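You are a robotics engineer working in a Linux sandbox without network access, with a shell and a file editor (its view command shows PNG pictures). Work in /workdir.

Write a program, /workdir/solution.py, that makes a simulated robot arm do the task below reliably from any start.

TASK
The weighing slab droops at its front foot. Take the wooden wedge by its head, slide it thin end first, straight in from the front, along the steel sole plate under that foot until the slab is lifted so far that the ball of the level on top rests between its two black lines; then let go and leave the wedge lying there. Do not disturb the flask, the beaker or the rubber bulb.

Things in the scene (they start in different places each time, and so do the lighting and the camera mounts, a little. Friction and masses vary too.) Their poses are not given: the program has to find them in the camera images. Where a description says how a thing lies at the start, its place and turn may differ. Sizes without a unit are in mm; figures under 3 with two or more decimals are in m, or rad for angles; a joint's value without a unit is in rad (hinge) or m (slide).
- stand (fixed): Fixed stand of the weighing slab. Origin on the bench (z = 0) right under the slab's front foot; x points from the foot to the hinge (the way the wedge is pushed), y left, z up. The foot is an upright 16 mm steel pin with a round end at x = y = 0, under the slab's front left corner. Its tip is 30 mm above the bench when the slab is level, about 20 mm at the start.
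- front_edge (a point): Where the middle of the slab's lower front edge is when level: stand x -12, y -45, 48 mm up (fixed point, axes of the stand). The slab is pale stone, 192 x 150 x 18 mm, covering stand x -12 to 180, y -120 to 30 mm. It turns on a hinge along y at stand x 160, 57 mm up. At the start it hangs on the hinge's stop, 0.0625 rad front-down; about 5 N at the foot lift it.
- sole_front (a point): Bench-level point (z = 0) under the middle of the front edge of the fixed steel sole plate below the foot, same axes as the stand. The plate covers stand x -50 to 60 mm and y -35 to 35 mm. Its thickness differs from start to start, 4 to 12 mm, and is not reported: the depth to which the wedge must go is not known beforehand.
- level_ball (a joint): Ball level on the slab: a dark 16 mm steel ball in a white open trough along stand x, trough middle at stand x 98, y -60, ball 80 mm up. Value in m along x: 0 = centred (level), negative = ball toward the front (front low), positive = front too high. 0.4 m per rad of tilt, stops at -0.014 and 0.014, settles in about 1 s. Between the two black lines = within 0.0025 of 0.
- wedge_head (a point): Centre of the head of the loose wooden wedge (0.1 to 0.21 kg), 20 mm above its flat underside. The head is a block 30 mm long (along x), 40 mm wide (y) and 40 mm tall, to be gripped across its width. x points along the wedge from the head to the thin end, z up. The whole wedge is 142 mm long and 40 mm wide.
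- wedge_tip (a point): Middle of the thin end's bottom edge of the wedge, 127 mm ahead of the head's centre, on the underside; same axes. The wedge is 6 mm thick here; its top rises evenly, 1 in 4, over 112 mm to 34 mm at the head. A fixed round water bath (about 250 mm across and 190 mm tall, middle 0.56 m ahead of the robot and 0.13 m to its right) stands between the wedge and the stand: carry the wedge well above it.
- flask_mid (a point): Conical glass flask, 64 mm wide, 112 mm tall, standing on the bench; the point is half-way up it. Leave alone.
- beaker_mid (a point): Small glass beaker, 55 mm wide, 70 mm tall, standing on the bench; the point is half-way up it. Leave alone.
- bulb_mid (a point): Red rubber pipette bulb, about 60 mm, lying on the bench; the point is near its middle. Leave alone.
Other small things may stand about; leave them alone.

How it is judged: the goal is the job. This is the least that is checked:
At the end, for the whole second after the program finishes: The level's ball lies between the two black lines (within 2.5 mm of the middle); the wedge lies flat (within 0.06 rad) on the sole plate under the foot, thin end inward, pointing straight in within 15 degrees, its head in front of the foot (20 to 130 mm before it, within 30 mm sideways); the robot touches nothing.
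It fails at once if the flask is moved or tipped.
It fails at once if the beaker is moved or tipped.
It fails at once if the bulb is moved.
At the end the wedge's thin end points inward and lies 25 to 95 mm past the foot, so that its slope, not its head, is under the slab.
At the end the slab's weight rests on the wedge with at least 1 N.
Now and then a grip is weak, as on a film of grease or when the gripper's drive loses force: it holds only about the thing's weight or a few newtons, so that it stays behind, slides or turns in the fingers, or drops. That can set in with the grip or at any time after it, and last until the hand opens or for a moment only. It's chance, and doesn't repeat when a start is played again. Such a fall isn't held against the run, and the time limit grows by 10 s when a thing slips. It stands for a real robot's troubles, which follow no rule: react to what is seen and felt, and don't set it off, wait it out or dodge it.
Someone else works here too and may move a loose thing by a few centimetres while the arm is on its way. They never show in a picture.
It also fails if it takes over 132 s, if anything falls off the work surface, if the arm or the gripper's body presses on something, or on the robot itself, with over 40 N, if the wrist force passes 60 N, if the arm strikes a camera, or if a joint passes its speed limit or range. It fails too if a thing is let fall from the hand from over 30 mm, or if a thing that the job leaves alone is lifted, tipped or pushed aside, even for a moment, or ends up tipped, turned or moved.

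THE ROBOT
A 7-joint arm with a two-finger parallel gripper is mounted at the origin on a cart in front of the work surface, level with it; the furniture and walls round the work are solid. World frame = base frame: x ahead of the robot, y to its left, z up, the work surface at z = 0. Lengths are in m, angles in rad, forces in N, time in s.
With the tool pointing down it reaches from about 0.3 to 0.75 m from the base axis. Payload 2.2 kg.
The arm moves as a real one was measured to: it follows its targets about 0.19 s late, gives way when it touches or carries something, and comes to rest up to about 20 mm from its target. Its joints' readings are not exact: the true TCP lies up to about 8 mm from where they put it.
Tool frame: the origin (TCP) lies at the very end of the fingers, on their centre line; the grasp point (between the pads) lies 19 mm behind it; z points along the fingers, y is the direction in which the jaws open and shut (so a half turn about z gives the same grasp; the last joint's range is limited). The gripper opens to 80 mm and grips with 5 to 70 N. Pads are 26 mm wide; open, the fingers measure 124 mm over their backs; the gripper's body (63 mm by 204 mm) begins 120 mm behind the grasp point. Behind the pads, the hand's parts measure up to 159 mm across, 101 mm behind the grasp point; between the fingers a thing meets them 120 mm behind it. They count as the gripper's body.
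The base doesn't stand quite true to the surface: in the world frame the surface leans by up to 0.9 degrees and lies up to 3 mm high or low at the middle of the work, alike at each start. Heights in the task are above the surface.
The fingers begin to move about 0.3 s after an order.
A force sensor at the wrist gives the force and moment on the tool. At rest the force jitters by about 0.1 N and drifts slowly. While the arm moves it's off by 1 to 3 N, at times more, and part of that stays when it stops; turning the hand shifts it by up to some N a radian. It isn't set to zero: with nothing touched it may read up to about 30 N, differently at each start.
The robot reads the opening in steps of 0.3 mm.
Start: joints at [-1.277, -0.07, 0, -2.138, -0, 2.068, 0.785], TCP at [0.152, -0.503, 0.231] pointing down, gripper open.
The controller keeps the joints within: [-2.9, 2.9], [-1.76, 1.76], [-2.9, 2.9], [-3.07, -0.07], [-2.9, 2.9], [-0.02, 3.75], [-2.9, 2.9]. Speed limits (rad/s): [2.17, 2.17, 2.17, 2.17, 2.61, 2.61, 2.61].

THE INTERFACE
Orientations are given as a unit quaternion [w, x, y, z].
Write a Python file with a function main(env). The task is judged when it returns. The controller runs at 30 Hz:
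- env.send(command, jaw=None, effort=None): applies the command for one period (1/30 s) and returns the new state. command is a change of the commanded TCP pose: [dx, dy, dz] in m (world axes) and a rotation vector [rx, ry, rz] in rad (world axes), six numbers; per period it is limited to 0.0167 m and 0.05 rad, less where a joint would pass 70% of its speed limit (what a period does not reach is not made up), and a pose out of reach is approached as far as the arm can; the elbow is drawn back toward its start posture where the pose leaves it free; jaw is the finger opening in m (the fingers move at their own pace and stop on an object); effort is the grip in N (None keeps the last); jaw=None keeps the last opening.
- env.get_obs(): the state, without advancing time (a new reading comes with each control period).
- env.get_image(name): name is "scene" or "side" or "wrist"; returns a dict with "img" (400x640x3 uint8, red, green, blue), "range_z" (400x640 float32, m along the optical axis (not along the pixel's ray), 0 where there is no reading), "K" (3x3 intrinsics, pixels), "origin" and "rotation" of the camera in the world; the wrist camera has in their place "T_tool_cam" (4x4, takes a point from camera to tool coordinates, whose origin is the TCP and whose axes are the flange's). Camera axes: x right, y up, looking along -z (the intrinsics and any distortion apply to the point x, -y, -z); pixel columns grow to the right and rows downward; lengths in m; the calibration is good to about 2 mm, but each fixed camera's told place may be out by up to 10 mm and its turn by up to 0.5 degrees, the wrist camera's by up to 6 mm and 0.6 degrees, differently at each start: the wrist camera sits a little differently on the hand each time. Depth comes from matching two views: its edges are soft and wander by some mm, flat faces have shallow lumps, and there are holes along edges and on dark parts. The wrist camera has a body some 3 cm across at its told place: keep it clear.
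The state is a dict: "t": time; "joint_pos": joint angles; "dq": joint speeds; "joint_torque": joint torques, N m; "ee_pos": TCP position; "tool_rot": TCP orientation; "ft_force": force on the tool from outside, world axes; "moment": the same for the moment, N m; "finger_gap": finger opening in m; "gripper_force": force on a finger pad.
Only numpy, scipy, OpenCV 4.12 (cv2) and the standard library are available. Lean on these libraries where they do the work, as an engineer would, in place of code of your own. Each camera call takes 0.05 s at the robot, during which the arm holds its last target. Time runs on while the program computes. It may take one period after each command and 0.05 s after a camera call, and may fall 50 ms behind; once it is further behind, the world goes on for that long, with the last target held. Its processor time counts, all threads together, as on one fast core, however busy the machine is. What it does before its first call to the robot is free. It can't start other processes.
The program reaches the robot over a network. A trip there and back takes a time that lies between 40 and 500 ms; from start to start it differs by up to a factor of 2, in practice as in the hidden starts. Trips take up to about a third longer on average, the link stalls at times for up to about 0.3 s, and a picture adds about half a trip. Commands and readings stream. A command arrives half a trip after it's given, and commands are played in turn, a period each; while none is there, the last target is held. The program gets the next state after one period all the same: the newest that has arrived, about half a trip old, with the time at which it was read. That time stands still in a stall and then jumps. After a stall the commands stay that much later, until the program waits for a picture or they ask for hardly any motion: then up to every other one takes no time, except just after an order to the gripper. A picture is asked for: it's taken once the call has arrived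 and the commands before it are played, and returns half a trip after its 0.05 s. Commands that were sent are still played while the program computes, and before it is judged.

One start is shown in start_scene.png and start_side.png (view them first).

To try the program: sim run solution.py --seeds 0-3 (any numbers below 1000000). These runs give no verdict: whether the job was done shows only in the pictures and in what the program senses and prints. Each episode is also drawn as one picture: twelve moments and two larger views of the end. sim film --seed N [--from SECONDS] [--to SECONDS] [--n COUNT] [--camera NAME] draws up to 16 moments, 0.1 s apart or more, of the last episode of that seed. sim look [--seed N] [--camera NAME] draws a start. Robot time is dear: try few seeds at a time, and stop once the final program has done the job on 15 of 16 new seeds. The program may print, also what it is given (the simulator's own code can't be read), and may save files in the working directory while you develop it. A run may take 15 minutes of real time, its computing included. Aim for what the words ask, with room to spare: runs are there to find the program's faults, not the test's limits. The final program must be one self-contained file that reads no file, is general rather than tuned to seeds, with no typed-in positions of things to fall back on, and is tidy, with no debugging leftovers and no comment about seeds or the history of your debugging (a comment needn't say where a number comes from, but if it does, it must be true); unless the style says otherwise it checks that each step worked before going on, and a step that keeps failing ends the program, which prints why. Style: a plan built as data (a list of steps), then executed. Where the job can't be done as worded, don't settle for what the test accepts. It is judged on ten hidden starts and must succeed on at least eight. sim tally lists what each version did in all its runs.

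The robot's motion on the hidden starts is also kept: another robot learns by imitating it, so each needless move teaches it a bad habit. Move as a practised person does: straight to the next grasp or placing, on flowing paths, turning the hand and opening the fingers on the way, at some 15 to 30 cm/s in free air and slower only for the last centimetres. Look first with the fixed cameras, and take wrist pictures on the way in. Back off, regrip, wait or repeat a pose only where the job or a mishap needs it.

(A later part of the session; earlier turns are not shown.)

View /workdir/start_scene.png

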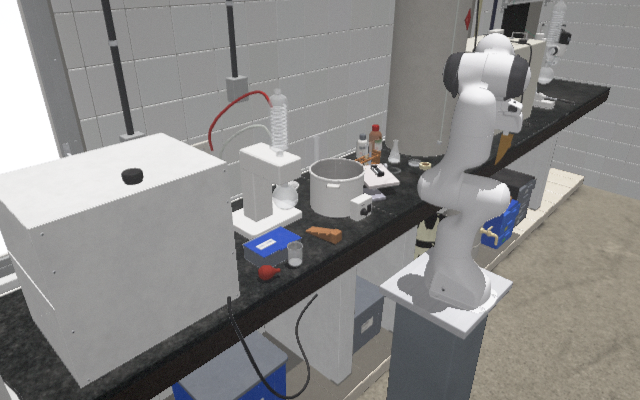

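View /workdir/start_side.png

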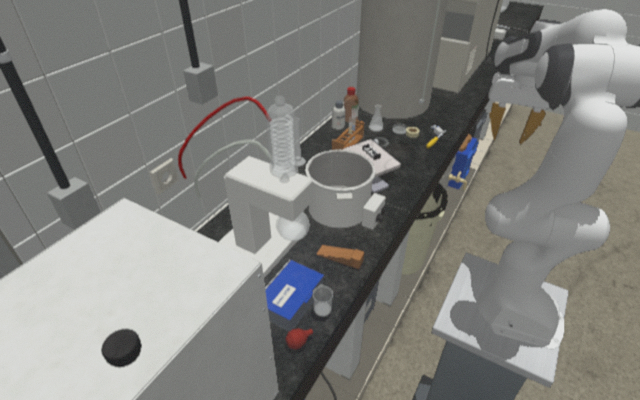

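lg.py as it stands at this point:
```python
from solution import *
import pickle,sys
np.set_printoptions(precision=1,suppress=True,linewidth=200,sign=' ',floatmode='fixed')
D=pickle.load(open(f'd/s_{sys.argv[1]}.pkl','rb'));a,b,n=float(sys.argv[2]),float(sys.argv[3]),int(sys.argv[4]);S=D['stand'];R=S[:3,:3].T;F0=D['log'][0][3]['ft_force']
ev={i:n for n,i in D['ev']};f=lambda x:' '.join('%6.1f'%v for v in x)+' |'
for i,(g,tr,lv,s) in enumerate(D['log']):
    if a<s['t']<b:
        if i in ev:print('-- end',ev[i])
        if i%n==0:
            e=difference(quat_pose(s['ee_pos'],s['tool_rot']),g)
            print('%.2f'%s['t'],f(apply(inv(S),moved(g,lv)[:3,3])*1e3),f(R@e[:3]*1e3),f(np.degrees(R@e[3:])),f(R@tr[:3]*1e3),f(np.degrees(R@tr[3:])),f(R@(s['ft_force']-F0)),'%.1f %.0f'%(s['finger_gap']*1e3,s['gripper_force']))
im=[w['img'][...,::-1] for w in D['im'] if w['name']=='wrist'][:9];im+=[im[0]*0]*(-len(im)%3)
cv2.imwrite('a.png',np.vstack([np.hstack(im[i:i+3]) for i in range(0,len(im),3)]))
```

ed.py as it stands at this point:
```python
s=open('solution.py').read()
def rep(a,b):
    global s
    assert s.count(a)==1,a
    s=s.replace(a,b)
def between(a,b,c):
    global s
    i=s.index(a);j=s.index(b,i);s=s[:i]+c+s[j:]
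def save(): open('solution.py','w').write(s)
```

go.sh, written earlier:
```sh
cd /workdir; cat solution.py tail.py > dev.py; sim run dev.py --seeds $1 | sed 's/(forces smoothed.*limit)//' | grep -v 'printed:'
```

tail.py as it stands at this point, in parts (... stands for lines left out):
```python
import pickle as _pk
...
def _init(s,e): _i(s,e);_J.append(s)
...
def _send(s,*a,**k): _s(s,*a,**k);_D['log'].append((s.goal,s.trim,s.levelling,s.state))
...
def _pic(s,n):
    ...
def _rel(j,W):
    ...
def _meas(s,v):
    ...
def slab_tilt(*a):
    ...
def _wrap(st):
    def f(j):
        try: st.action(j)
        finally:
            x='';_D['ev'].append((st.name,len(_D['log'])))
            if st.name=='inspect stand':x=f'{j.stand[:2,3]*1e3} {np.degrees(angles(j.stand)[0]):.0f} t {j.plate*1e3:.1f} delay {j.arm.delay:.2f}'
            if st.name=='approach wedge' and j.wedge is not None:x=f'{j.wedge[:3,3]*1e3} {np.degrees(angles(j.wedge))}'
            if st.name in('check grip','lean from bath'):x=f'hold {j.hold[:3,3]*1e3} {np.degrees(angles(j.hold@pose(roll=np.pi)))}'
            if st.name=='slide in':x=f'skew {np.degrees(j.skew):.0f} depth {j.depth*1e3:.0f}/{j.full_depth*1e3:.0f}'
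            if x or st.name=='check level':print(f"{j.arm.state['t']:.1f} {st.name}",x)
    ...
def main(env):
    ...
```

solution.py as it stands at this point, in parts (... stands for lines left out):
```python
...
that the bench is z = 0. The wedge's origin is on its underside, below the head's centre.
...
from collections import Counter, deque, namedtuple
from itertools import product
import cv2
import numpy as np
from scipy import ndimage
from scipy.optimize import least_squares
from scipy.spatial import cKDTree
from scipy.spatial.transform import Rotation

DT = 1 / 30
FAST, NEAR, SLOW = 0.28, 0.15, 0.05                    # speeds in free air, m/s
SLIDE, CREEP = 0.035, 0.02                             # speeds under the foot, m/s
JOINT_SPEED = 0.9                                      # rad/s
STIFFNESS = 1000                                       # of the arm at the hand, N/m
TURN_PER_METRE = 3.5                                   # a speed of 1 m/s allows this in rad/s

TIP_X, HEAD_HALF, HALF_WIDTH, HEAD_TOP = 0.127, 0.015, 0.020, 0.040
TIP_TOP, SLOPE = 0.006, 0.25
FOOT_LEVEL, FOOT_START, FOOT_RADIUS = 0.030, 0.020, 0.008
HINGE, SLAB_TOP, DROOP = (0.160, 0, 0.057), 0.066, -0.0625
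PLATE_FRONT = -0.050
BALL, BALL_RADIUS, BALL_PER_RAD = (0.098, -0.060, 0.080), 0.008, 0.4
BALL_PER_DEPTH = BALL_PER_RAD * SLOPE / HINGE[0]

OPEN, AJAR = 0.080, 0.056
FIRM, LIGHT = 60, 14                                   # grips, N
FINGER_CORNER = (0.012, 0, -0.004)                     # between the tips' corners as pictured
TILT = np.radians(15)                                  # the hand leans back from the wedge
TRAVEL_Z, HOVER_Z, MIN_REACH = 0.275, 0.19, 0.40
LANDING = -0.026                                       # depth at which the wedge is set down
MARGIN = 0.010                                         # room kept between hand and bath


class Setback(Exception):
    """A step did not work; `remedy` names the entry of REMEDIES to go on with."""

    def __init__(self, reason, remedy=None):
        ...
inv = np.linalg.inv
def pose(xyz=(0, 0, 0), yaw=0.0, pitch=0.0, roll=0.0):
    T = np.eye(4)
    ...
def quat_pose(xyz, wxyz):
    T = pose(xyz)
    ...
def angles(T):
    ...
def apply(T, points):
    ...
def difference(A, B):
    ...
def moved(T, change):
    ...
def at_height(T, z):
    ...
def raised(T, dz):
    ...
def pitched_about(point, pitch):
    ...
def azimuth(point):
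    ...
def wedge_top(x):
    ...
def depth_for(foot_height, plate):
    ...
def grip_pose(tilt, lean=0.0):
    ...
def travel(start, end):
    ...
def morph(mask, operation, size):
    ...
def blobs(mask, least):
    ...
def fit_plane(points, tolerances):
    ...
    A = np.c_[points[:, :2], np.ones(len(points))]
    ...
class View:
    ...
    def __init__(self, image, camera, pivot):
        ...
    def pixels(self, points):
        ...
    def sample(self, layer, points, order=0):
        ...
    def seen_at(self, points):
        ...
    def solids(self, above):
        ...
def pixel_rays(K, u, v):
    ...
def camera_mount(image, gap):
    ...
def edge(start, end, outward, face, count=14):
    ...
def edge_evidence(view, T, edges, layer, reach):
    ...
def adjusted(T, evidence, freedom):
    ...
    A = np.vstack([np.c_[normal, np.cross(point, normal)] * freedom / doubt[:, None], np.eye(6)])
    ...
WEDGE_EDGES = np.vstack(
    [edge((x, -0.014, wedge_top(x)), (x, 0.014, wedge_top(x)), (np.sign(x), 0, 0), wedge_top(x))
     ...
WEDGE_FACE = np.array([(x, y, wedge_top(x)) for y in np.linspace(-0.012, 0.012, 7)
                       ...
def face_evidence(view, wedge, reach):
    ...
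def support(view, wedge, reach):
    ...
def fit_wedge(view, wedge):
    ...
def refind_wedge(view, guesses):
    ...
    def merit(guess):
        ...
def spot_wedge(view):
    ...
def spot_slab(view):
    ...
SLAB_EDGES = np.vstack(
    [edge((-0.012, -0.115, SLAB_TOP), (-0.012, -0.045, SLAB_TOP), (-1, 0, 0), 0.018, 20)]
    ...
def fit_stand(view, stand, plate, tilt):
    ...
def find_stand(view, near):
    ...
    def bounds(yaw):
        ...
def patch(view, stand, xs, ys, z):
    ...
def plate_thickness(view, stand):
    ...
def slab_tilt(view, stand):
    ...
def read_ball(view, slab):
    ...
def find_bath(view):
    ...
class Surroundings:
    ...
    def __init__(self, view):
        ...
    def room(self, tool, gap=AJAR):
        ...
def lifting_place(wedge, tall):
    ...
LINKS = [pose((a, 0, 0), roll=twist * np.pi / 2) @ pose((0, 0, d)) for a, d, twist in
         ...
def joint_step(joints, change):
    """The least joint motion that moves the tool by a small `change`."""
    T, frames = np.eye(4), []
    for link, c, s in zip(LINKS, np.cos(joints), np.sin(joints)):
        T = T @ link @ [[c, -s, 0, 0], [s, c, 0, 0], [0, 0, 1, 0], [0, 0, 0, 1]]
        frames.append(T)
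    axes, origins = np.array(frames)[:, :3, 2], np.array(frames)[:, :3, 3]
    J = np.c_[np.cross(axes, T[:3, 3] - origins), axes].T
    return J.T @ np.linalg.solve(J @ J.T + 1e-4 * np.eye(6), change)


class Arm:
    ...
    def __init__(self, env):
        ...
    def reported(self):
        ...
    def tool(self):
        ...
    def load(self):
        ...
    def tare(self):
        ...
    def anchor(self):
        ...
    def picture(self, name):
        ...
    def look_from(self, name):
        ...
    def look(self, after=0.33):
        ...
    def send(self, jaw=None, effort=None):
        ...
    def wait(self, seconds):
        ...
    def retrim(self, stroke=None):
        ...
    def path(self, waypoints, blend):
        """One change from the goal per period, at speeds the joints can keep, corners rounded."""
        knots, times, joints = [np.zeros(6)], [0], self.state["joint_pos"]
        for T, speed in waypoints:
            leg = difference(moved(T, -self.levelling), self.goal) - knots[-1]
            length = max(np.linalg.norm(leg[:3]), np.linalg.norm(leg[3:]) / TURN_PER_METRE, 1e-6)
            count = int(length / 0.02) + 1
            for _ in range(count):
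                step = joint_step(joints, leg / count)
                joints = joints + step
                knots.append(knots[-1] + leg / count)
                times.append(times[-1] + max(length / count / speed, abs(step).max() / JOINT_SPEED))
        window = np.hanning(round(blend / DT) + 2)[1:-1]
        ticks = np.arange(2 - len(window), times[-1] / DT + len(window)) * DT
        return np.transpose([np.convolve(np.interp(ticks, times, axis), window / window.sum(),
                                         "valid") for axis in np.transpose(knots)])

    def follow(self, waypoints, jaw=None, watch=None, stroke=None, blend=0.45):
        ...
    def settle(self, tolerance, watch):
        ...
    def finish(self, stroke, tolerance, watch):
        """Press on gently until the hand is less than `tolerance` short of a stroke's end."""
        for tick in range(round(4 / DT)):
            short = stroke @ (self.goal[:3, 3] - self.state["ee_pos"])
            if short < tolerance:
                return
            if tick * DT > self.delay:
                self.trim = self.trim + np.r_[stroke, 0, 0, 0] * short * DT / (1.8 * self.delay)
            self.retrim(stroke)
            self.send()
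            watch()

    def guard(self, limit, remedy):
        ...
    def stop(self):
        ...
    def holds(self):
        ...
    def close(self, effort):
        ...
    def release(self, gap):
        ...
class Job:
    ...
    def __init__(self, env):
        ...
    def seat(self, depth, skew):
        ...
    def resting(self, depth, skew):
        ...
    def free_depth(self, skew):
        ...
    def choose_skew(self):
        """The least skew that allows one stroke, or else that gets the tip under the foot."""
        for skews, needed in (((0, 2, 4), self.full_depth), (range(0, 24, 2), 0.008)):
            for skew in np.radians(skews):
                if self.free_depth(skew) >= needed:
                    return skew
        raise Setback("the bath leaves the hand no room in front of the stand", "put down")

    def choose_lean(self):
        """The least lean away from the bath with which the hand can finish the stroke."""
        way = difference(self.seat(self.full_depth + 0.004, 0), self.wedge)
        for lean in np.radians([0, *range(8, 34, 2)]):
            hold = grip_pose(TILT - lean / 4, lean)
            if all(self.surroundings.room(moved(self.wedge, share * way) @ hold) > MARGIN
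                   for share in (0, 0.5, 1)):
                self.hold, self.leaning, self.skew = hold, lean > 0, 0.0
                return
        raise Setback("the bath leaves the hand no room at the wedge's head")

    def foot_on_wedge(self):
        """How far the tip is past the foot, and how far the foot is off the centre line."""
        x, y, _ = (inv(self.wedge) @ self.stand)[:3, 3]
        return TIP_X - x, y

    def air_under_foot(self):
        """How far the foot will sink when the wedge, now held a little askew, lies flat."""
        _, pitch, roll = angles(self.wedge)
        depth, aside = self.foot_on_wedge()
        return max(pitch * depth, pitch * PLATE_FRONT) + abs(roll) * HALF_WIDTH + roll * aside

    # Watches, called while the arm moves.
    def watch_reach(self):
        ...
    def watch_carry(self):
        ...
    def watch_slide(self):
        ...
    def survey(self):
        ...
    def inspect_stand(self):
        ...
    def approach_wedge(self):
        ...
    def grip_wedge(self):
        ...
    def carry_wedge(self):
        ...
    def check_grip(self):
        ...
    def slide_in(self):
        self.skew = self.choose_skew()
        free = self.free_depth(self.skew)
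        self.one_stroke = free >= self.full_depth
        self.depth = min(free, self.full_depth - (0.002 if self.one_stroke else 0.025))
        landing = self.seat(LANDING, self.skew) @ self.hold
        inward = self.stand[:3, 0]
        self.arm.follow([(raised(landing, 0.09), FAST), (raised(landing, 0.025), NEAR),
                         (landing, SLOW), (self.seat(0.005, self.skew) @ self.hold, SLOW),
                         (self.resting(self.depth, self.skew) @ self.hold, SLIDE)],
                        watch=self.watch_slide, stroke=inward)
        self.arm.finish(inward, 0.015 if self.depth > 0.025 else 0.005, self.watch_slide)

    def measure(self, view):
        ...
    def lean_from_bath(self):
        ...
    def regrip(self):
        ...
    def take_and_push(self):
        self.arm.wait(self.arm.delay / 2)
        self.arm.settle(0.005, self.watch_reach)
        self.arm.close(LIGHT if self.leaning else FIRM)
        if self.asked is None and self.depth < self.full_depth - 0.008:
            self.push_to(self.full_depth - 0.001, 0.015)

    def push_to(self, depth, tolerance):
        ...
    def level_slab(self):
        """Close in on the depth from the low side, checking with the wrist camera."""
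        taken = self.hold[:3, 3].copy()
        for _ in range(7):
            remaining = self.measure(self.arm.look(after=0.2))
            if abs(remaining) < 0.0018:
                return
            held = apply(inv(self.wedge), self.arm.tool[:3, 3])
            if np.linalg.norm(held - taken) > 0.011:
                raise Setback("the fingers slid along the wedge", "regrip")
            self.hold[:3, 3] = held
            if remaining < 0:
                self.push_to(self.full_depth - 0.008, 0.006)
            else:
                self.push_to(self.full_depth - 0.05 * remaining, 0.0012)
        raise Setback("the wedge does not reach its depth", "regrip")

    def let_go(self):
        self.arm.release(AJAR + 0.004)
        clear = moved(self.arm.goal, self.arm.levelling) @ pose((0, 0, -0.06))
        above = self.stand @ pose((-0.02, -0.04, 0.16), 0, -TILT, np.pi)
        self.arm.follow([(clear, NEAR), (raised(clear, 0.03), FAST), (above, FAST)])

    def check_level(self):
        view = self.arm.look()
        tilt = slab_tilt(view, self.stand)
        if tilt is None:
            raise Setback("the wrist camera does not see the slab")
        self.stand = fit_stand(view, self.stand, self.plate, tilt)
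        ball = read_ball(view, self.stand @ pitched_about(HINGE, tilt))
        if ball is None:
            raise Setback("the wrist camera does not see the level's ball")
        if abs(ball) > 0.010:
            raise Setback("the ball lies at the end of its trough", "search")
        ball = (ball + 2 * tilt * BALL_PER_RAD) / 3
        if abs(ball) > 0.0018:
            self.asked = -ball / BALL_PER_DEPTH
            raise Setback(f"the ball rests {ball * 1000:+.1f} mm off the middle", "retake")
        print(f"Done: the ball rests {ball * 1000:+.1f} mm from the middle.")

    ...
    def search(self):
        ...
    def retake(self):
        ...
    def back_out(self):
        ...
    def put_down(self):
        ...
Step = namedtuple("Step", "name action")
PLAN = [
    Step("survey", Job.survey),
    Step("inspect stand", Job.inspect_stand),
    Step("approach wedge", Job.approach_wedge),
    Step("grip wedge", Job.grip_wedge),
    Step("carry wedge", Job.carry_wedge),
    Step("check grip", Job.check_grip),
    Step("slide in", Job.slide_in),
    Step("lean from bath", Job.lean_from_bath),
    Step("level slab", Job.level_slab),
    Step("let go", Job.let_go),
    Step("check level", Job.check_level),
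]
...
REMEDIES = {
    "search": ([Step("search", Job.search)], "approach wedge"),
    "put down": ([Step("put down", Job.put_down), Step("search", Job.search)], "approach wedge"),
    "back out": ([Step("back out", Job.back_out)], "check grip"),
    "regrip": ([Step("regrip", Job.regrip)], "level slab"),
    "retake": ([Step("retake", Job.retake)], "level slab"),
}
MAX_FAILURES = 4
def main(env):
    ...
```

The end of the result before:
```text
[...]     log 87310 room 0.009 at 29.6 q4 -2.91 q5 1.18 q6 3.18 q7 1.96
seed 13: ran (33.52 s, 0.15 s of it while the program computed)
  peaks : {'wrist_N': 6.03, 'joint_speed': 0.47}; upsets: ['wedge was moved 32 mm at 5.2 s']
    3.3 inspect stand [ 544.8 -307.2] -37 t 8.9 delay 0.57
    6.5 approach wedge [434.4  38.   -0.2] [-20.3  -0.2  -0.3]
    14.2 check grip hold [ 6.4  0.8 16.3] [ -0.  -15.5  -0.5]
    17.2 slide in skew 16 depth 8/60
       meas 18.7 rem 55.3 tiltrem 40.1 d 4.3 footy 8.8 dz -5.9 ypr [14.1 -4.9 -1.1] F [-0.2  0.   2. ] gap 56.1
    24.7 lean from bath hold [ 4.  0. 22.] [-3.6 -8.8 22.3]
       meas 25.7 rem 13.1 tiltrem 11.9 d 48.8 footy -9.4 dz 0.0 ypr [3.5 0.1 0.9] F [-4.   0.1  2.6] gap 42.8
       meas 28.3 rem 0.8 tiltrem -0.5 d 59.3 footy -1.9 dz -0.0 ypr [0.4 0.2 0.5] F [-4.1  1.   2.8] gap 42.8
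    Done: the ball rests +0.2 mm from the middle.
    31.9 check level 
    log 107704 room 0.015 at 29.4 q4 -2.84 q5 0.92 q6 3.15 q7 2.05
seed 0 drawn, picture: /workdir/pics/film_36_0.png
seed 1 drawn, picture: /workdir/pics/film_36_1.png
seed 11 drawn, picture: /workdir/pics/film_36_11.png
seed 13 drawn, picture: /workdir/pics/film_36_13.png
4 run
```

```bash
cd /workdir; python3 lg.py 87310 13.3 33 7; python3 - <<'E'
import pickle,numpy as np
D=pickle.load(open('d/s_87310.pkl','rb'))
for l in D['log'][::3]:
    s=l[3]
    if abs(s['dq']).max()>1.2:print(s['t'],s['dq'].round(2),s['joint_pos'].round(2))
E
```

View /workdir/pics/film_36_13.png

```text
-- end check grip
13.55 -158.7   -9.1  192.3 |   -0.4    0.0    2.1 |    0.0    0.0    0.0 |    7.1   -2.3    6.4 |   -0.4   -1.5   -1.2 |   -0.1    0.3   -1.4 | 37.8 60
13.79 -152.8   -9.5  158.1 |   -6.2    0.5   36.3 |    0.7    0.5    0.6 |    7.1   -2.3    6.4 |   -0.4   -1.5   -1.2 |   -0.4    0.3   -1.4 | 37.8 60
14.02 -145.9  -10.1  108.8 |  -12.7    1.1   85.8 |    1.4    0.9    1.3 |    7.1   -2.4    6.4 |   -0.4   -1.5   -1.2 |   -0.4    0.6   -0.7 | 37.8 60
14.25 -145.0  -10.2   72.1 |   -9.0    0.7  109.2 |    1.5   -0.0    1.0 |    6.3   -2.5    6.2 |   -0.5   -1.3   -1.1 |   -0.3    0.4   -0.1 | 37.8 60
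14.48 -145.0  -10.2   44.9 |   -2.9   -2.5   91.5 |    0.2   -1.0    0.0 |    5.6   -2.1    6.3 |   -0.5   -1.0   -1.0 |    0.2   -0.4   -1.2 | 37.8 60
14.70 -145.0  -10.2   32.0 |   -1.2   -4.5   62.8 |   -0.6   -0.7   -0.3 |    6.0   -1.3    6.1 |   -0.4   -0.8   -1.0 |   -1.8    1.0   -1.0 | 37.8 60
14.96 -142.2  -10.0   23.2 |   -5.5   -6.1   35.8 |   -1.2   -0.4   -0.2 |    6.4   -0.3    6.3 |   -0.2   -0.8   -0.9 |    0.3    1.2   -1.2 | 37.8 60
15.11 -131.7   -9.3   22.0 |  -19.1   -7.3   22.9 |   -1.1   -0.0   -0.3 |    7.9    1.3    6.5 |    0.1   -0.8   -0.9 |   -0.1    0.4   -1.8 | 37.8 60
15.40 -120.2   -8.5   22.0 |  -29.1   -7.7   11.0 |   -1.2   -0.1   -0.3 |    9.5    2.8    6.4 |    0.4   -0.9   -0.8 |   -0.4    0.1   -1.5 | 37.8 60
15.64 -113.7   -8.1   21.1 |  -31.4   -7.5    6.5 |   -1.0    0.9   -0.5 |    9.0    3.8    6.4 |    0.5   -0.8   -0.7 |    0.2    0.8   -1.0 | 37.8 60
15.89 -112.4   -8.0   19.3 |  -20.6   -3.4    8.8 |   -0.6    2.1   -0.6 |    7.2    3.7    4.7 |    0.5   -0.8   -0.6 |    0.1   -0.6   -0.9 | 37.8 60
16.11 -111.8   -8.0   18.5 |   -8.7   -0.6   10.0 |   -0.2    2.7   -0.8 |    8.1    3.2    2.3 |    0.5   -0.6   -0.5 |    0.0    0.8   -1.5 | 37.8 60
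-- end slide in
16.34 -111.8   -8.0   18.4 |   -1.6   -2.6    7.9 |   -0.5    2.0   -0.2 |    8.6    3.2    1.9 |    0.5   -0.5   -0.4 |    0.8    0.4   -1.4 | 37.8 60
16.59 -111.8   -8.0   18.4 |   -3.0   -3.3    3.8 |   -0.6    0.6   -0.0 |    8.9    3.1    2.3 |    0.5   -0.5   -0.4 |   -0.3    0.1   -1.5 | 37.8 60
16.78 -111.8   -8.0   18.4 |   -1.9   -4.0    0.8 |   -0.5    0.3   -0.2 |    8.9    3.1    2.3 |    0.5   -0.5   -0.4 |   -0.3   -0.2   -1.6 | 37.8 60
16.98 -111.8   -8.0   18.4 |   -0.0   -3.5   -0.6 |   -0.4    0.3   -0.2 |    8.9    3.1    2.3 |    0.5   -0.5   -0.4 |   -0.0    0.1   -1.7 | 37.8 60
17.95 -108.4  -10.2   20.9 |    0.1    0.0   -0.1 |   -0.3   -0.1   -0.0 |    5.5    5.2    1.0 |    0.8   -0.5   -0.4 |   -0.1    0.1   -0.0 | 56.1 0
18.21 -109.3  -10.3   21.3 |    0.9    0.2   -0.5 |   -2.9   -1.0   -0.1 |    5.5    5.2    1.0 |    0.8   -0.5   -0.4 |   -0.1    0.1   -0.0 | 56.1 0
18.46 -110.1  -10.4   21.7 |    2.1    0.5   -0.5 |   -5.3   -2.0   -0.3 |    5.4    5.2    0.9 |    0.8   -0.5   -0.4 |   -0.4    0.1   -0.5 | 56.1 0
18.71 -110.7  -10.5   22.0 |    8.3    4.8    2.1 |   -4.6   -2.2   -1.6 |    4.7    4.8    0.4 |    0.5   -0.4   -0.2 |   -0.1    0.6    0.0 | 63.9 0
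18.90 -111.1  -10.6   22.2 |    9.4    6.0    1.0 |   -3.7   -1.6   -1.5 |    1.3    2.1   -1.0 |   -1.5   -0.9    0.5 |    0.3   -0.2    0.8 | 63.9 0
19.10 -111.4  -10.7   22.3 |    8.2    7.0   -0.9 |   -3.6   -1.3   -1.8 |    0.4    0.8   -0.4 |   -2.4   -1.3    0.7 |   -0.2   -0.1   -0.0 | 63.9 0
19.40 -111.8  -10.7   22.5 |    6.0    8.2   -2.2 |   -3.7   -1.2   -0.8 |    0.3   -2.0    0.6 |   -2.1   -1.3    0.6 |   -0.4   -0.3    0.2 | 63.9 0
19.62 -112.2  -10.8   22.7 |    3.7    0.8   -5.1 |   -5.8   -1.7    0.2 |    1.3    0.0    2.4 |   -0.7   -1.0    0.1 |    0.2   -1.3    0.3 | 63.9 0
19.88 -112.7  -10.9   22.9 |    2.6    8.9   -4.3 |   -6.0   -2.0   -0.3 |    1.4   -0.0    3.3 |    0.1   -0.7    0.2 |   -0.1   -0.1   -0.2 | 63.9 0
20.07 -112.9  -10.9   23.0 |    3.1    9.4   -1.7 |   -5.9   -2.3   -0.4 |    0.3   -4.6    2.3 |   -0.5   -0.7    0.5 |   -0.2   -0.6    0.1 | 63.9 0
20.32 -112.9  -10.9   23.0 |    4.1    3.6    3.1 |   -5.1   -2.7   -0.8 |   -0.4   -5.6    1.2 |   -0.7   -0.6    0.7 |   -0.2   -0.1    0.6 | 63.9 0
20.57 -112.9  -10.9   23.0 |    4.6   -3.7    4.0 |   -4.5   -2.7   -0.7 |   -0.4   -5.6    1.2 |   -0.7   -0.6    0.7 |    0.1    0.1    0.1 | 63.9 0
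20.80 -112.9  -10.9   23.0 |    4.4   -6.3    3.5 |   -4.0   -2.5   -0.6 |   -2.2   -0.6   -0.2 |    1.4    0.6    0.8 |   -0.2    0.0    0.3 | 63.9 0
21.03 -112.9  -10.9   23.0 |    3.8   -6.1    3.1 |   -4.0   -2.4   -0.6 |   -3.4    0.0   -1.2 |    2.5    1.3    1.0 |   -0.3   -0.3    0.5 | 63.9 0
21.27 -112.9  -10.9   23.0 |    2.0   -4.8    2.1 |   -3.8   -2.0   -0.5 |   -3.7    0.2   -1.5 |    2.9    1.5    1.1 |    0.5    0.4    0.6 | 63.9 0
21.51 -112.9  -10.9   23.0 |   -2.7   -3.1   -1.4 |   -2.5   -0.9   -0.5 |   -3.6    0.2   -1.5 |    2.9    1.6    1.1 |    0.2   -0.6   -0.2 | 63.9 0
21.74 -112.9  -10.9   23.0 |   -5.0   -1.9   -3.0 |   -1.3   -0.3   -0.3 |   -3.6    0.2   -1.5 |    2.9    1.6    1.1 |   -0.0   -0.3    0.1 | 63.9 0
21.98 -112.9  -10.9   23.0 |   -5.2   -0.4   -3.1 |   -0.9   -0.2   -0.0 |   -3.6    0.2   -1.5 |    2.9    1.6    1.1 |   -0.4   -0.2    0.4 | 63.9 0
22.18 -112.9  -10.9   23.0 |   -5.0   -0.0   -2.9 |   -0.8   -0.2    0.3 |   -3.6    0.2   -1.5 |    2.9    1.6    1.1 |    0.0   -0.1    0.4 | 56.4 0
22.43 -112.9  -10.9   23.0 |   -4.9    0.5   -2.8 |   -0.9   -0.3    0.8 |   -3.6    0.2   -1.5 |    2.9    1.6    1.1 |    0.0    0.2    0.4 | 41.3 13
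22.63 -109.5  -10.2   23.2 |   -8.3   -0.5   -3.0 |   -0.9   -0.5    1.3 |   -0.8   -0.0    0.1 |    3.4    1.7    0.6 |   -0.2   -0.1    0.2 | 41.3 13
22.89 -101.5   -8.5   23.7 |  -16.2   -2.4   -3.4 |   -1.0   -1.0    2.0 |    0.3    0.0    0.8 |    3.6    1.9    0.1 |   -0.3   -0.0    0.4 | 41.3 13
23.13  -93.5   -6.8   24.1 |  -23.8   -4.3   -3.8 |   -1.0   -1.3    2.3 |    0.7    0.1    1.1 |    3.7    1.9   -0.2 |   -0.4    0.4   -0.2 | 41.3 13
23.34  -85.6   -5.1   24.5 |  -26.8   -9.6   -3.6 |   -0.7   -1.2    2.0 |   -0.2    1.1    1.1 |    3.7    1.8   -0.2 |   -0.7    0.4   -0.2 | 41.3 13
23.60  -77.6   -3.4   25.0 |  -24.7  -10.3   -2.6 |   -0.2   -1.1    1.4 |   -1.0    3.1    1.4 |    3.6    1.7   -0.1 |   -0.4   -0.1   -0.7 | 41.3 13
23.83  -69.6   -1.6   25.4 |  -25.6   -9.1   -2.5 |   -0.1   -0.9    1.2 |   -0.8    3.7    1.6 |    3.6    1.7   -0.2 |   -4.0   -0.9    3.5 | 41.6 14
24.04  -61.6    0.1   25.8 |  -30.5   -8.0   -3.8 |   -0.2   -0.7    1.3 |   -0.7    3.3    2.3 |    3.6    1.6   -0.2 |   -5.5   -1.3    6.2 | 41.6 14
24.27  -53.7    1.8   26.3 |  -31.8   -6.8   -3.5 |   -0.3   -0.8    1.3 |   -0.7    2.6    3.2 |    3.6    1.4   -0.3 |   -5.8   -2.1    6.0 | 41.6 14
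24.53  -46.8    3.3   26.6 |  -31.0   -6.1   -2.8 |   -0.5   -0.5    1.3 |   -0.7    2.3    3.9 |    3.7    1.3   -0.2 |   -5.0   -0.9    3.4 | 41.6 14
24.77  -46.2    3.4   26.7 |  -26.5   -4.8   -2.8 |   -0.5   -0.1    1.2 |   -0.7    2.6    4.2 |    3.7    1.1   -0.3 |   -5.0   -0.9    2.3 | 41.6 14
24.99  -46.2    3.4   26.7 |  -20.4   -3.4   -2.7 |   -0.4    0.3    1.0 |   -0.7    2.9    4.3 |    3.8    0.9   -0.4 |   -4.8   -0.9    0.5 | 41.6 14
25.24  -46.2    3.4   26.7 |  -14.5   -2.1   -2.7 |   -0.2    0.5    1.0 |   -0.7    3.0    4.3 |    3.8    0.8   -0.5 |   -3.8   -0.8    0.9 | 41.6 14
-- end lean from bath
26.13  -55.8    5.8   22.4 |    0.0    0.0   -0.0 |   -0.0    0.0   -0.0 |    8.9    0.5    7.1 |    3.0    0.0    0.5 |   -4.6   -1.3    4.5 | 41.6 14
26.32  -53.2    6.0   22.1 |   -2.6   -0.2    0.3 |    0.1    0.4    0.0 |    8.9    0.5    7.7 |    3.0    0.0    0.5 |   -4.6   -1.4    4.4 | 41.6 14
26.60  -49.3    6.4   21.7 |   -6.5   -0.5    0.7 |    0.3    1.1    0.0 |    8.9    0.5    8.2 |    3.0    0.0    0.5 |   -4.8   -1.3    4.6 | 41.6 14
26.83  -48.9    6.4   21.6 |   -6.1   -0.3    0.7 |    0.3    1.1    0.1 |    8.9    0.5    8.8 |    3.0    0.0    0.5 |   -4.7   -1.1    4.5 | 41.6 14
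27.07  -48.9    6.4   21.6 |   -4.0    0.3    0.6 |    0.1    0.9    0.1 |    8.9    0.4    9.3 |    3.0   -0.0    0.5 |   -4.3   -1.1    4.1 | 41.6 14
27.29  -48.9    6.4   21.6 |   -2.9    0.7    0.6 |    0.1    0.8    0.1 |    8.9    0.2    9.8 |    3.0   -0.1    0.5 |   -4.5   -0.9    3.9 | 41.6 14
27.54  -48.9    6.4   21.6 |   -2.7    0.8    0.7 |    0.1    0.8    0.1 |    9.2   -0.0   10.3 |    3.0   -0.2    0.5 |   -4.3   -0.8    3.2 | 41.6 14
27.77  -48.9    6.4   21.6 |   -2.6    0.8    0.7 |    0.2    0.7    0.1 |    9.7   -0.1   10.6 |    3.0   -0.4    0.5 |   -4.0   -0.7    2.8 | 41.6 14
28.00  -48.9    6.4   21.6 |   -2.6    0.8    0.7 |    0.2    0.7    0.1 |   10.3   -0.3   10.8 |    2.9   -0.5    0.4 |   -4.0   -0.7    2.6 | 41.6 14
28.23  -48.9    6.4   21.6 |   -2.5    0.8    0.7 |    0.2    0.6    0.1 |   10.8   -0.4   11.1 |    2.9   -0.6    0.4 |   -3.9   -0.7    2.3 | 41.6 14
28.47  -48.9    6.4   21.6 |   -2.5    0.7    0.7 |    0.1    0.5    0.1 |   11.3   -0.6   11.4 |    2.9   -0.7    0.4 |   -4.5   -0.6    2.6 | 41.6 14
28.70  -48.9    6.4   21.6 |   -2.3    0.7    0.7 |    0.1    0.5    0.1 |   11.8   -0.7   11.6 |    2.9   -0.8    0.4 |   -4.6   -0.4    2.5 | 41.6 14
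28.88  -48.9    6.4   21.6 |   -2.1    0.7    0.7 |    0.0    0.4    0.1 |   12.2   -0.8   11.8 |    2.9   -0.9    0.4 |   -4.3   -0.5    2.5 | 41.6 14
29.17  -48.9    6.4   21.6 |   -1.7    0.7    0.7 |    0.0    0.3    0.1 |   12.6   -0.9   12.1 |    2.9   -0.9    0.4 |   -4.5   -0.4    2.0 | 41.6 14
29.39  -48.9    6.4   21.6 |   -1.3    0.7    0.7 |   -0.0    0.2    0.1 |   12.9   -1.1   12.2 |    2.9   -1.0    0.3 |   -4.3   -0.6    2.1 | 41.6 14
29.62  -48.9    6.4   21.6 |   -0.9    0.7    0.7 |   -0.0    0.2    0.1 |   13.0   -1.1   12.3 |    2.9   -1.0    0.3 |   -4.3   -0.4    2.0 | 41.6 14
-- end level slab
30.49  -48.9    7.0   22.6 |    0.0   -0.0   -0.0 |   -0.0   -0.0   -0.0 |   10.4   -2.0   13.6 |    3.0   -1.0    0.3 |   -4.5   -0.2    1.7 | 41.6 14
30.69  -48.9    7.0   22.6 |    0.0   -0.0   -0.0 |   -0.0   -0.0   -0.0 |    8.9   -2.2   14.8 |    3.0   -1.0    0.3 |   -4.5   -0.3    1.8 | 41.6 14
30.96  -48.9    7.0   22.6 |   -0.0   -0.1    0.2 |    0.1   -0.1   -0.1 |    8.9   -2.2   14.8 |    3.0   -1.0    0.3 |   -2.2   -0.0   -1.1 | 42.8 4
31.13  -49.8    6.0   26.7 |    5.1   -0.2   -0.5 |    0.1   -0.6   -0.2 |    9.0   -1.8   13.1 |    2.9   -0.8    0.3 |    0.1   -0.0    0.2 | 57.3 0
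31.42  -55.5   -0.7   53.5 |   13.1    5.9  -24.5 |    0.1   -1.0   -0.3 |    5.7   -1.1   11.0 |    2.9   -0.4    0.4 |   -0.1   -0.0    0.1 | 59.9 0
31.66  -59.4   -7.4   92.9 |   17.2   12.4  -64.3 |    0.3   -0.9   -0.3 |    4.0   -0.7    9.6 |    2.9   -0.2    0.5 |   -0.1    0.1   -0.2 | 59.9 0
31.89  -47.8  -16.1  124.4 |    7.6   18.1  -86.4 |    4.0   -0.3   -0.3 |    1.5   -0.4   10.2 |    3.0    0.1    0.6 |   -0.4    0.1   -1.0 | 59.9 0
32.12  -29.9  -28.1  144.8 |  -11.2   24.2  -74.8 |   10.0    1.3    0.2 |   -1.7   -0.2    9.5 |    2.9    0.3    0.6 |   -0.3    0.2    0.8 | 59.9 0
32.36  -17.5  -36.5  158.9 |  -22.7   24.9  -46.0 |   11.9    1.4    1.7 |   -4.8   -0.5    9.7 |    2.9    0.5    0.5 |    0.7   -0.7    0.8 | 59.9 0
-- end let go
32.58  -16.5  -37.1  160.0 |  -18.3   16.4  -21.8 |    7.1    0.4    2.0 |   -5.0   -1.1   10.7 |    2.6    0.7    0.2 |   -1.0   -0.1   -0.5 | 59.9 0
32.83  -16.5  -37.1  160.0 |   -7.0    8.7   -5.3 |    2.4   -0.6    2.0 |   -5.0   -1.1   10.7 |    2.6    0.7    0.2 |    0.1    0.3    0.0 | 59.9 0
18.7083 [ 0.    0.01  0.01 -0.15  1.36  0.23 -1.23] [-0.73  0.06  0.07 -2.74 -1.03  3.11  1.84]
18.8083 [-0.25 -0.    0.36 -0.21  1.73  0.2  -1.55] [-0.74  0.06  0.08 -2.76 -0.87  3.13  1.7 ]
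19.0333 [-0.48  0.    0.66 -0.13  1.31  0.09 -1.06] [-0.8   0.06  0.16 -2.79 -0.64  3.16  1.49]
19.2083 [-1.1  -0.    1.36 -0.09  1.36  0.02 -1.14] [-0.95  0.06  0.35 -2.81 -0.38  3.17  1.27]
19.9083 [-1.19  0.    1.4  -0.02  0.94  0.   -0.75] [-1.2   0.06  0.66 -2.84 -0.09  3.18  1.01]
19.9833 [-1.3  -0.    1.46 -0.03  0.89 -0.   -0.74] [-1.3   0.06  0.77 -2.84 -0.03  3.18  0.96]
20.0667 [-1.36 -0.    1.49 -0.02  0.86 -0.   -0.72] [-1.41  0.06  0.89 -2.84  0.05  3.18  0.9 ]
20.2 [-1.42 -0.    1.51 -0.02  0.76  0.   -0.64] [-1.6   0.06  1.09 -2.84  0.16  3.18  0.8 ]
20.2917 [-1.27  0.01  1.29 -0.02  0.48  0.   -0.46] [-1.72  0.06  1.22 -2.84  0.22  3.18  0.75]
```

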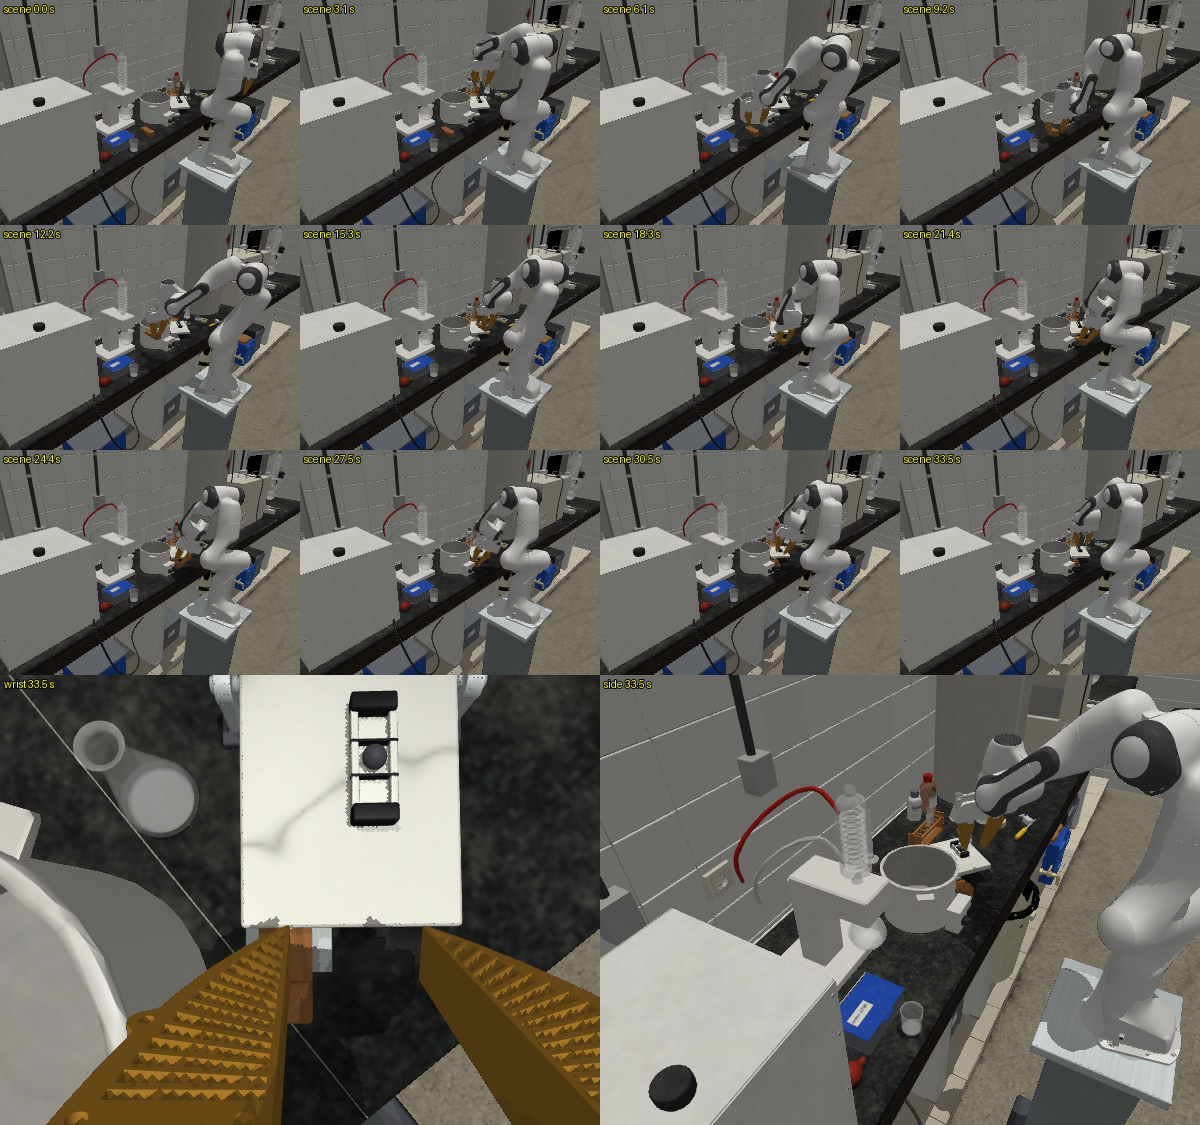

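```bash
cd /workdir; python3 - <<'E'
from ed import *
rep("""            count = int(length / 0.02) + 1
            for _ in range(count):
                step = joint_step(joints, leg / count)
                joints = joints + step
                knots.append(knots[-1] + leg / count)
                times.append(times[-1] + max(length / count / speed, abs(step).max() / JOINT_SPEED))
""","""            left = 1.0
            while left > 1e-9:
                step = joint_step(joints, leg)
                share = min(left, 0.1 / max(abs(step).max(), 0.1))
                joints, left = joints + share * step, left - share
                knots.append(knots[-1] + share * leg)
                times.append(times[-1] + share * max(length / speed, abs(step).max() / JOINT_SPEED))
""")
rep('''"""The least joint motion that moves the tool by a small `change`."""''','''"""The least joint motion that moves the tool by `change`, to first order."""''')
rep("1e-4 * np.eye(6)","2e-5 * np.eye(6)")
between("    def choose_lean","    def foot_on_wedge",'''    def choose_lean(self):
        """The quickest hold to reach that leans far enough from the bath to finish the stroke."""
        way = difference(self.seat(self.full_depth + 0.004, 0), self.wedge)
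        places = [moved(self.wedge, share * way) for share in (1, 0.5, 0)]
        options = []
        for uprighting in (0.25, 0.5, 0.75):
            for lean in np.radians([0, *range(8, 30, 2)]):
                hold = grip_pose(TILT - uprighting * lean, lean)
                if all(self.surroundings.room(place @ hold) > MARGIN + 0.002 for place in places):
                    periods = len(self.arm.path([(self.wedge @ hold, NEAR)], blend=0.1))
                    options.append((periods, hold, lean > 0))
                    break
        if not options:
            raise Setback("the bath leaves the hand no room at the wedge's head")
        _, self.hold, self.leaning = min(options, key=lambda option: option[0])
        self.skew = 0.0

''')
rep("""                self.trim = self.trim + np.r_[stroke, 0, 0, 0] * short * DT / (1.8 * self.delay)
""","""                pace = (0.001 + short / 2) / self.delay
                self.trim = self.trim + np.r_[stroke, 0, 0, 0] * pace * DT
""")
rep("self.push_to(self.full_depth - 0.05 * remaining, 0.0012)","self.push_to(self.full_depth, 0.0015)")
rep("self.push_to(self.full_depth - 0.001, 0.015)","self.push_to(self.full_depth + GIVE, 0.02)")
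between("        self.depth = min(free, self.full","        self.arm.finish(inward",'''        self.depth = self.full_depth + GIVE if self.one_stroke else min(free, self.full_depth - 0.025)
        tip_down = pose(pitch=0.015) @ self.hold
        landing, inward = self.seat(LANDING, self.skew) @ tip_down, self.stand[:3, 0]
        self.arm.follow([(raised(landing, 0.09), FAST), (raised(landing, 0.022), NEAR),
                         (landing, SLOW), (self.seat(0.002, self.skew) @ tip_down, CREEP),
                         (self.resting(self.depth, self.skew) @ self.hold, SLIDE)],
                        watch=self.watch_slide, stroke=inward)
''')
rep("0.015 if self.depth > 0.025 else 0.005","0.02 if self.depth > 0.025 else 0.005")
rep("0.035, 0.02  ","0.035, 0.025 ")
rep("MARGIN = 0.010 ","GIVE = 0.002                                           # added to a first stroke, which falls short\nMARGIN = 0.010 ")
rep("pose((-0.02, -0.04, 0.16)","pose((-0.025, -0.02, 0.16)")
rep("""        if abs(ball) > 0.010:
            raise Setback("the ball lies at the end of its trough", "search")
""","""        found = fit_wedge(view, self.wedge)
        if found is None or abs(ball) > 0.010:
            raise Setback("the wedge has not stayed under the foot", "search")
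        self.wedge = found
        self.depth = self.foot_on_wedge()[0]
        if abs(angles(inv(self.stand) @ found)[0]) > np.radians(10):
            raise Setback("the wedge does not point straight in", "retake")
""")
rep("""            if abs(remaining) < 0.0018:
""","""            if abs(remaining) < 0.0018 and self.straight(8):
""")
rep("abs(angles(inv(self.stand) @ found)[0]) > np.radians(10)","not self.straight(11)")
rep("    def air_under_foot",'''    def straight(self, degrees):
        return abs(angles(inv(self.stand) @ self.wedge)[0]) < np.radians(degrees)

    def air_under_foot''')
save()
t=open('tail.py').read()
t=t.replace("            if x or st","            if st.name=='check level':x=_rel(j,j.wedge)\n            if x or st")
open('tail.py','w').write(t)
E
sh go.sh 11,20-26 | grep -v drawn
```

```text
seed 11: ran (32.89 s, 0.22 s of it while the program computed)
  peaks : {'wrist_N': 5.76, 'joint_speed': 0.55}
    3.3 inspect stand [ 481.1 -289.3] -43 t 4.7 delay 0.56
    6.4 approach wedge [434.1  46.8   0. ] [10.3 -0.1 -1.5]
    13.4 check grip hold [ 5.4 -0.1 16.9] [  0.7 -15.   -1.4]
    17.1 slide in skew 6 depth 15/76
       meas 18.7 rem 61.3 tiltrem 38.5 d 15.1 footy 6.0 dz -3.7 ypr [ 4.2 -3.4 -0.4] F [-0.  -0.1  1.4] gap 56.1
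    25.2 lean from bath hold [ 4.  0. 22.] [-0.8 -2.9 16. ]
       meas 26.0 rem 11.7 tiltrem 5.0 d 67.6 footy -9.7 dz 1.8 ypr [4.6 0.8 4.2] F [-3.7  0.4  2.8] gap 41.0
       meas 28.1 rem -0.1 tiltrem -7.6 d 78.7 footy -7.0 dz 1.7 ypr [2.  0.5 5.6] F [-3.8  0.8  3.1] gap 41.0
    Done: the ball rests +0.9 mm from the middle.
    31.3 check level d 79.2 footy -3.4 dz -0.1 ypr [ 1.6 -1.2  1.4]
    log 87310 room 0.005 at 20.0 q4 -2.90 q5 1.14 q6 3.11 q7 1.88
seed 20: ran (51.32 s, 0.38 s of it while the program computed)
  peaks : {'wrist_N': 6.23, 'joint_speed': 0.41}; upsets: ['wedge was moved 26 mm at 4.9 s']
    3.1 inspect stand [ 547.8 -323.4] -31 t 4.8 delay 0.52
    6.2 approach wedge [406.7 103.    0.2] [-8.1 -0.  -0.4]
    13.3 check grip hold [ 5.   0.7 17.6] [ -0.5 -14.9  -1. ]
    16.8 slide in skew 10 depth 15/76
       meas 18.0 rem 64.0 tiltrem 39.6 d 11.9 footy 7.3 dz -3.6 ypr [ 8.4 -3.4 -0.5] F [-0.1  0.   1.2] gap 56.1
    23.0 lean from bath hold [ 4.  0. 22.] [-1.9 -6.7 16.1]
       meas 23.6 rem 12.9 tiltrem 12.0 d 63.6 footy -6.9 dz 0.2 ypr [2.4 0.  1. ] F [-4.4  0.1  2.8] gap 41.9
       meas 25.7 rem 2.5 tiltrem -0.2 d 75.4 footy -4.2 dz 0.3 ypr [1.1 0.5 0.3] F [-4.   1.4  2.3] gap 41.9
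       meas 27.2 rem 2.1 tiltrem -1.5 d 76.8 footy -3.6 dz 0.2 ypr [0.2 0.4 1.3] F [-3.9  2.   2.6] gap 41.9
       meas 28.5 rem 3.1 tiltrem -2.6 d 77.8 footy -3.1 dz 0.1 ypr [0.5 0.8 1.1] F [-3.8  2.2  2.5] gap 41.6
       meas 30.0 rem -2.9 tiltrem -5.3 d 80.6 footy -1.7 dz 0.2 ypr [0.8 0.2 1. ] F [-4.1  1.8  2.6] gap 41.6
       meas 34.1 rem 3.7 tiltrem 3.0 d 72.3 footy 8.0 dz 0.3 ypr [ 0.7  0.1 -0.3] F [1.9 0.2 2.7] gap 41.6
       meas 39.4 rem 4.6 tiltrem 2.4 d 73.1 footy -3.0 dz 0.1 ypr [0.3 0.2 0.8] F [-3.9 -1.7  2.7] gap 41.6
    'level slab': the wedge does not reach its depth.
       meas 43.0 rem 7.0 tiltrem -2.2 d 77.7 footy -4.8 dz 0.2 ypr [1.2 1.7 0.3] F [0.3 0.3 1.4] gap 56.1
       meas 46.9 rem -0.1 tiltrem -2.0 d 77.4 footy -3.8 dz 0.2 ypr [1.9 0.3 0.4] F [-0.3  0.6  1.9] gap 41.9
    Done: the ball rests +1.1 mm from the middle.
    49.8 check level d 77.2 footy -4.0 dz 0.5 ypr [0.9 1.4 2. ]
    log 99351 room 0.013 at 44.0 q4 -2.89 q5 0.82 q6 3.10 q7 1.90
seed 21: ran (27.42 s, 0.17 s of it while the program computed)
  peaks : {'wrist_N': 2.24, 'joint_speed': 0.7}
    3.2 inspect stand [ 539.9 -301.2] -43 t 6.5 delay 0.53
    6.3 approach wedge [435.   31.9  -0.5] [-4.2 -0.5 -0.8]
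    14.0 check grip hold [ 7.   0.5 16.4] [ -0.2 -23.7   0.6]
    19.0 slide in skew 18 depth 25/69
       meas 20.5 rem 48.2 tiltrem 40.5 d 20.7 footy 11.8 dz -1.8 ypr [16.2 -2.4 -1.1] F [ 0.1 -0.2  1. ] gap 56.1
    20.5 lean from bath hold [ 7.   0.5 16.4] [ -0.2 -23.7   0.6]
    'lean from bath': the bath leaves the hand no room at the wedge's head.
       meas 22.2 rem 48.4 tiltrem 38.8 d 20.5 footy 11.8 dz -1.7 ypr [16.5 -2.4 -1.3] F [0.  0.1 0.8] gap 56.1
    22.2 lean from bath hold [ 7.   0.5 16.4] [ -0.2 -23.7   0.6]
    'lean from bath': the bath leaves the hand no room at the wedge's head.
       meas 24.0 rem 48.2 tiltrem 38.4 d 20.7 footy 11.9 dz -1.8 ypr [16.  -2.5 -1.1] F [-0.1  0.2  1.1] gap 56.1
    24.0 lean from bath hold [ 7.   0.5 16.4] [ -0.2 -23.7   0.6]
    'lean from bath': the bath leaves the hand no room at the wedge's head.
       meas 25.8 rem 48.2 tiltrem 38.4 d 20.7 footy 11.9 dz -1.8 ypr [16.3 -2.5 -1.2] F [0.1 0.1 0.8] gap 56.1
    25.8 lean from bath hold [ 7.   0.5 16.4] [ -0.2 -23.7   0.6]
    Giving up: 'lean from bath' keeps failing: the bath leaves the hand no room at the wedge's head.
    log 96707 room 0.009 at 21.4 q4 -2.91 q5 0.95 q6 3.36 q7 1.69
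seed 22: ran (27.54 s, 0.09 s of it while the program computed)
  peaks : {'wrist_N': 5.42, 'joint_speed': 0.54}
    3.4 inspect stand [ 520.4 -386.1] -27 t 10.8 delay 0.59
    6.8 approach wedge [430.4  78.8  -0.2] [ 0.9 -0.2 -0.2]
    15.0 check grip hold [ 4.8  0.4 16.1] [  0.4 -15.5   0.2]
    19.5 slide in skew 0 depth 54/52
    19.5 lean from bath hold [ 4.8  0.4 16.1] [  0.4 -15.5   0.2]
       meas 20.5 rem 14.6 tiltrem 13.6 d 41.4 footy 0.0 dz -0.4 ypr [-1.  -0.2  0.3] F [-4.8  0.1  1.9] gap 37.8
       meas 22.9 rem 0.5 tiltrem -2.5 d 56.4 footy -1.6 dz -0.0 ypr [-0.6  0.2  1.7] F [-4.7  0.4  1.2] gap 37.8
    Done: the ball rests +1.3 mm from the middle.
    25.9 check level d 56.2 footy -0.4 dz -0.1 ypr [ 0.9  0.2 -0.4]
    log 86126 room 0.044 at 21.7 q4 -2.91 q5 0.78 q6 3.06 q7 1.61
seed 23: ran (32.27 s, 0.22 s of it while the program computed)
  peaks : {'wrist_N': 4.65, 'joint_speed': 0.41}; upsets: ['wedge was moved 27 mm at 5.0 s']
    3.3 inspect stand [ 591.7 -303.7] -21 t 10.1 delay 0.52
    6.2 approach wedge [452.1  73.7  -0.1] [ 6.2 -0.2  0.2]
    13.7 check grip hold [ 4.4  0.5 17.3] [  0.1 -15.4   0.2]
    17.2 slide in skew 16 depth 12/55
       meas 18.6 rem 49.8 tiltrem 40.1 d 4.8 footy 5.5 dz -4.7 ypr [14.7 -3.5 -1.7] F [-0.1  0.1  2.2] gap 56.1
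    24.2 lean from bath hold [ 4.  0. 22.] [-3.5 -9.4 20.3]
       meas 25.1 rem 18.6 tiltrem 16.8 d 39.6 footy -7.5 dz 0.1 ypr [4.8 0.2 1.4] F [-4.1  0.1  2.4] gap 42.2
       meas 27.6 rem 0.4 tiltrem -1.2 d 57.2 footy -4.0 dz -0.2 ypr [0.5 0.1 1.2] F [-3.9  1.2  2.4] gap 42.2
    Done: the ball rests +0.1 mm from the middle.
    30.7 check level d 58.1 footy -2.4 dz -0.3 ypr [-0.5  0.   0.2]
    log 92441 room 0.010 at 28.9 q4 -2.89 q5 0.54 q6 3.06 q7 1.26
seed 24: ran (25.76 s, 0.23 s of it while the program computed)
  peaks : {'wrist_N': 6.4, 'joint_speed': 0.39}; upsets: ['wedge was moved 35 mm at 5.3 s']
    3.5 inspect stand [ 489.9 -294.4] -31 t 11.0 delay 0.60
    6.5 approach wedge [413.5  48.3  -0. ] [25.1 -0.1 -0.9]
    13.7 check grip hold [ 2.9  0.2 17. ] [ -0.2 -15.3  -0.8]
    18.2 slide in skew 4 depth 53/51
    18.2 lean from bath hold [ 2.9  0.2 17. ] [ -0.2 -15.3  -0.8]
       meas 19.1 rem 6.7 tiltrem 5.1 d 45.1 footy 3.8 dz 0.1 ypr [ 4.1 -0.1 -1.1] F [-4.3 -0.4  3.6] gap 37.8
       meas 21.1 rem -1.4 tiltrem -1.8 d 52.5 footy 5.1 dz 0.2 ypr [ 2.8  0.1 -0.2] F [-4.3 -0.8  2.7] gap 37.8
    Done: the ball rests +0.8 mm from the middle.
    24.2 check level d 52.7 footy 5.4 dz 0.0 ypr [ 2.8 -0.3 -0.4]
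    log 111209 room 0.006 at 22.3 q4 -2.93 q5 0.65 q6 3.11 q7 0.91
seed 25: ran (35.95 s, 0.21 s of it while the program computed)
  peaks : {'wrist_N': 5.84, 'joint_speed': 0.36}
    3.6 inspect stand [ 519.9 -302.8] -39 t 10.2 delay 0.64
    6.9 approach wedge [423.7  49.6  -0. ] [23.9 -0.  -0.2]
    14.9 check grip hold [ 5.2  0.2 14.2] [ -0.3 -15.2  -0.1]
    18.6 slide in skew 10 depth 12/54
       meas 20.4 rem 46.9 tiltrem 39.9 d 7.5 footy 10.6 dz -3.1 ypr [ 7.2 -2.3 -0.5] F [0.3 0.2 1.4] gap 56.1
    25.6 lean from bath hold [ 4.  0. 22.] [-0.5 -1.4 18. ]
       meas 26.6 rem 11.3 tiltrem 8.7 d 45.9 footy -11.2 dz 0.9 ypr [3.9 0.1 3.6] F [-3.9  0.1  2.8] gap 41.0
       meas 30.8 rem -1.2 tiltrem -4.7 d 58.1 footy -4.4 dz 0.8 ypr [ 0.2 -0.1  2.8] F [-3.1  2.   1.7] gap 41.0
    Done: the ball rests +0.9 mm from the middle.
    34.3 check level d 57.5 footy -1.7 dz -0.1 ypr [-0.2  0.3  0.9]
    log 81125 room 0.011 at 21.4 q4 -2.94 q5 0.58 q6 3.09 q7 0.92
seed 26: ran (31.22 s, 0.21 s of it while the program computed)
  peaks : {'wrist_N': 7.11, 'joint_speed': 0.54}
    3.2 inspect stand [ 498.4 -298. ] -33 t 8.9 delay 0.53
    6.1 approach wedge [437.   40.2   0.3] [ 0.5 -0.8 -1.5]
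    13.3 check grip hold [ 5.1  0.1 16. ] [  1.2 -15.9  -1.4]
    16.8 slide in skew 0 depth 8/59
       meas 18.1 rem 51.9 tiltrem 38.9 d 7.3 footy 6.5 dz -4.8 ypr [-3.3 -4.  -0.2] F [-0.   0.   1.6] gap 56.1
    23.9 lean from bath hold [ 4.  0. 22.] [-1.1 -4.4 14. ]
       meas 24.6 rem 9.4 tiltrem 6.7 d 50.8 footy -12.1 dz 1.3 ypr [5.  0.1 4.1] F [-4.9  0.7  3.1] gap 40.6
       meas 26.7 rem -0.1 tiltrem -4.1 d 60.4 footy -7.9 dz 1.2 ypr [ 1.6 -0.1  4.4] F [-5.   2.1  3.3] gap 40.6
    Done: the ball rests +0.0 mm from the middle.
    29.7 check level d 59.5 footy -4.7 dz 0.3 ypr [1.2 0.5 1.1]
    log 92819 room 0.006 at 19.1 q4 -2.90 q5 0.96 q6 3.13 q7 1.63
8 run
```

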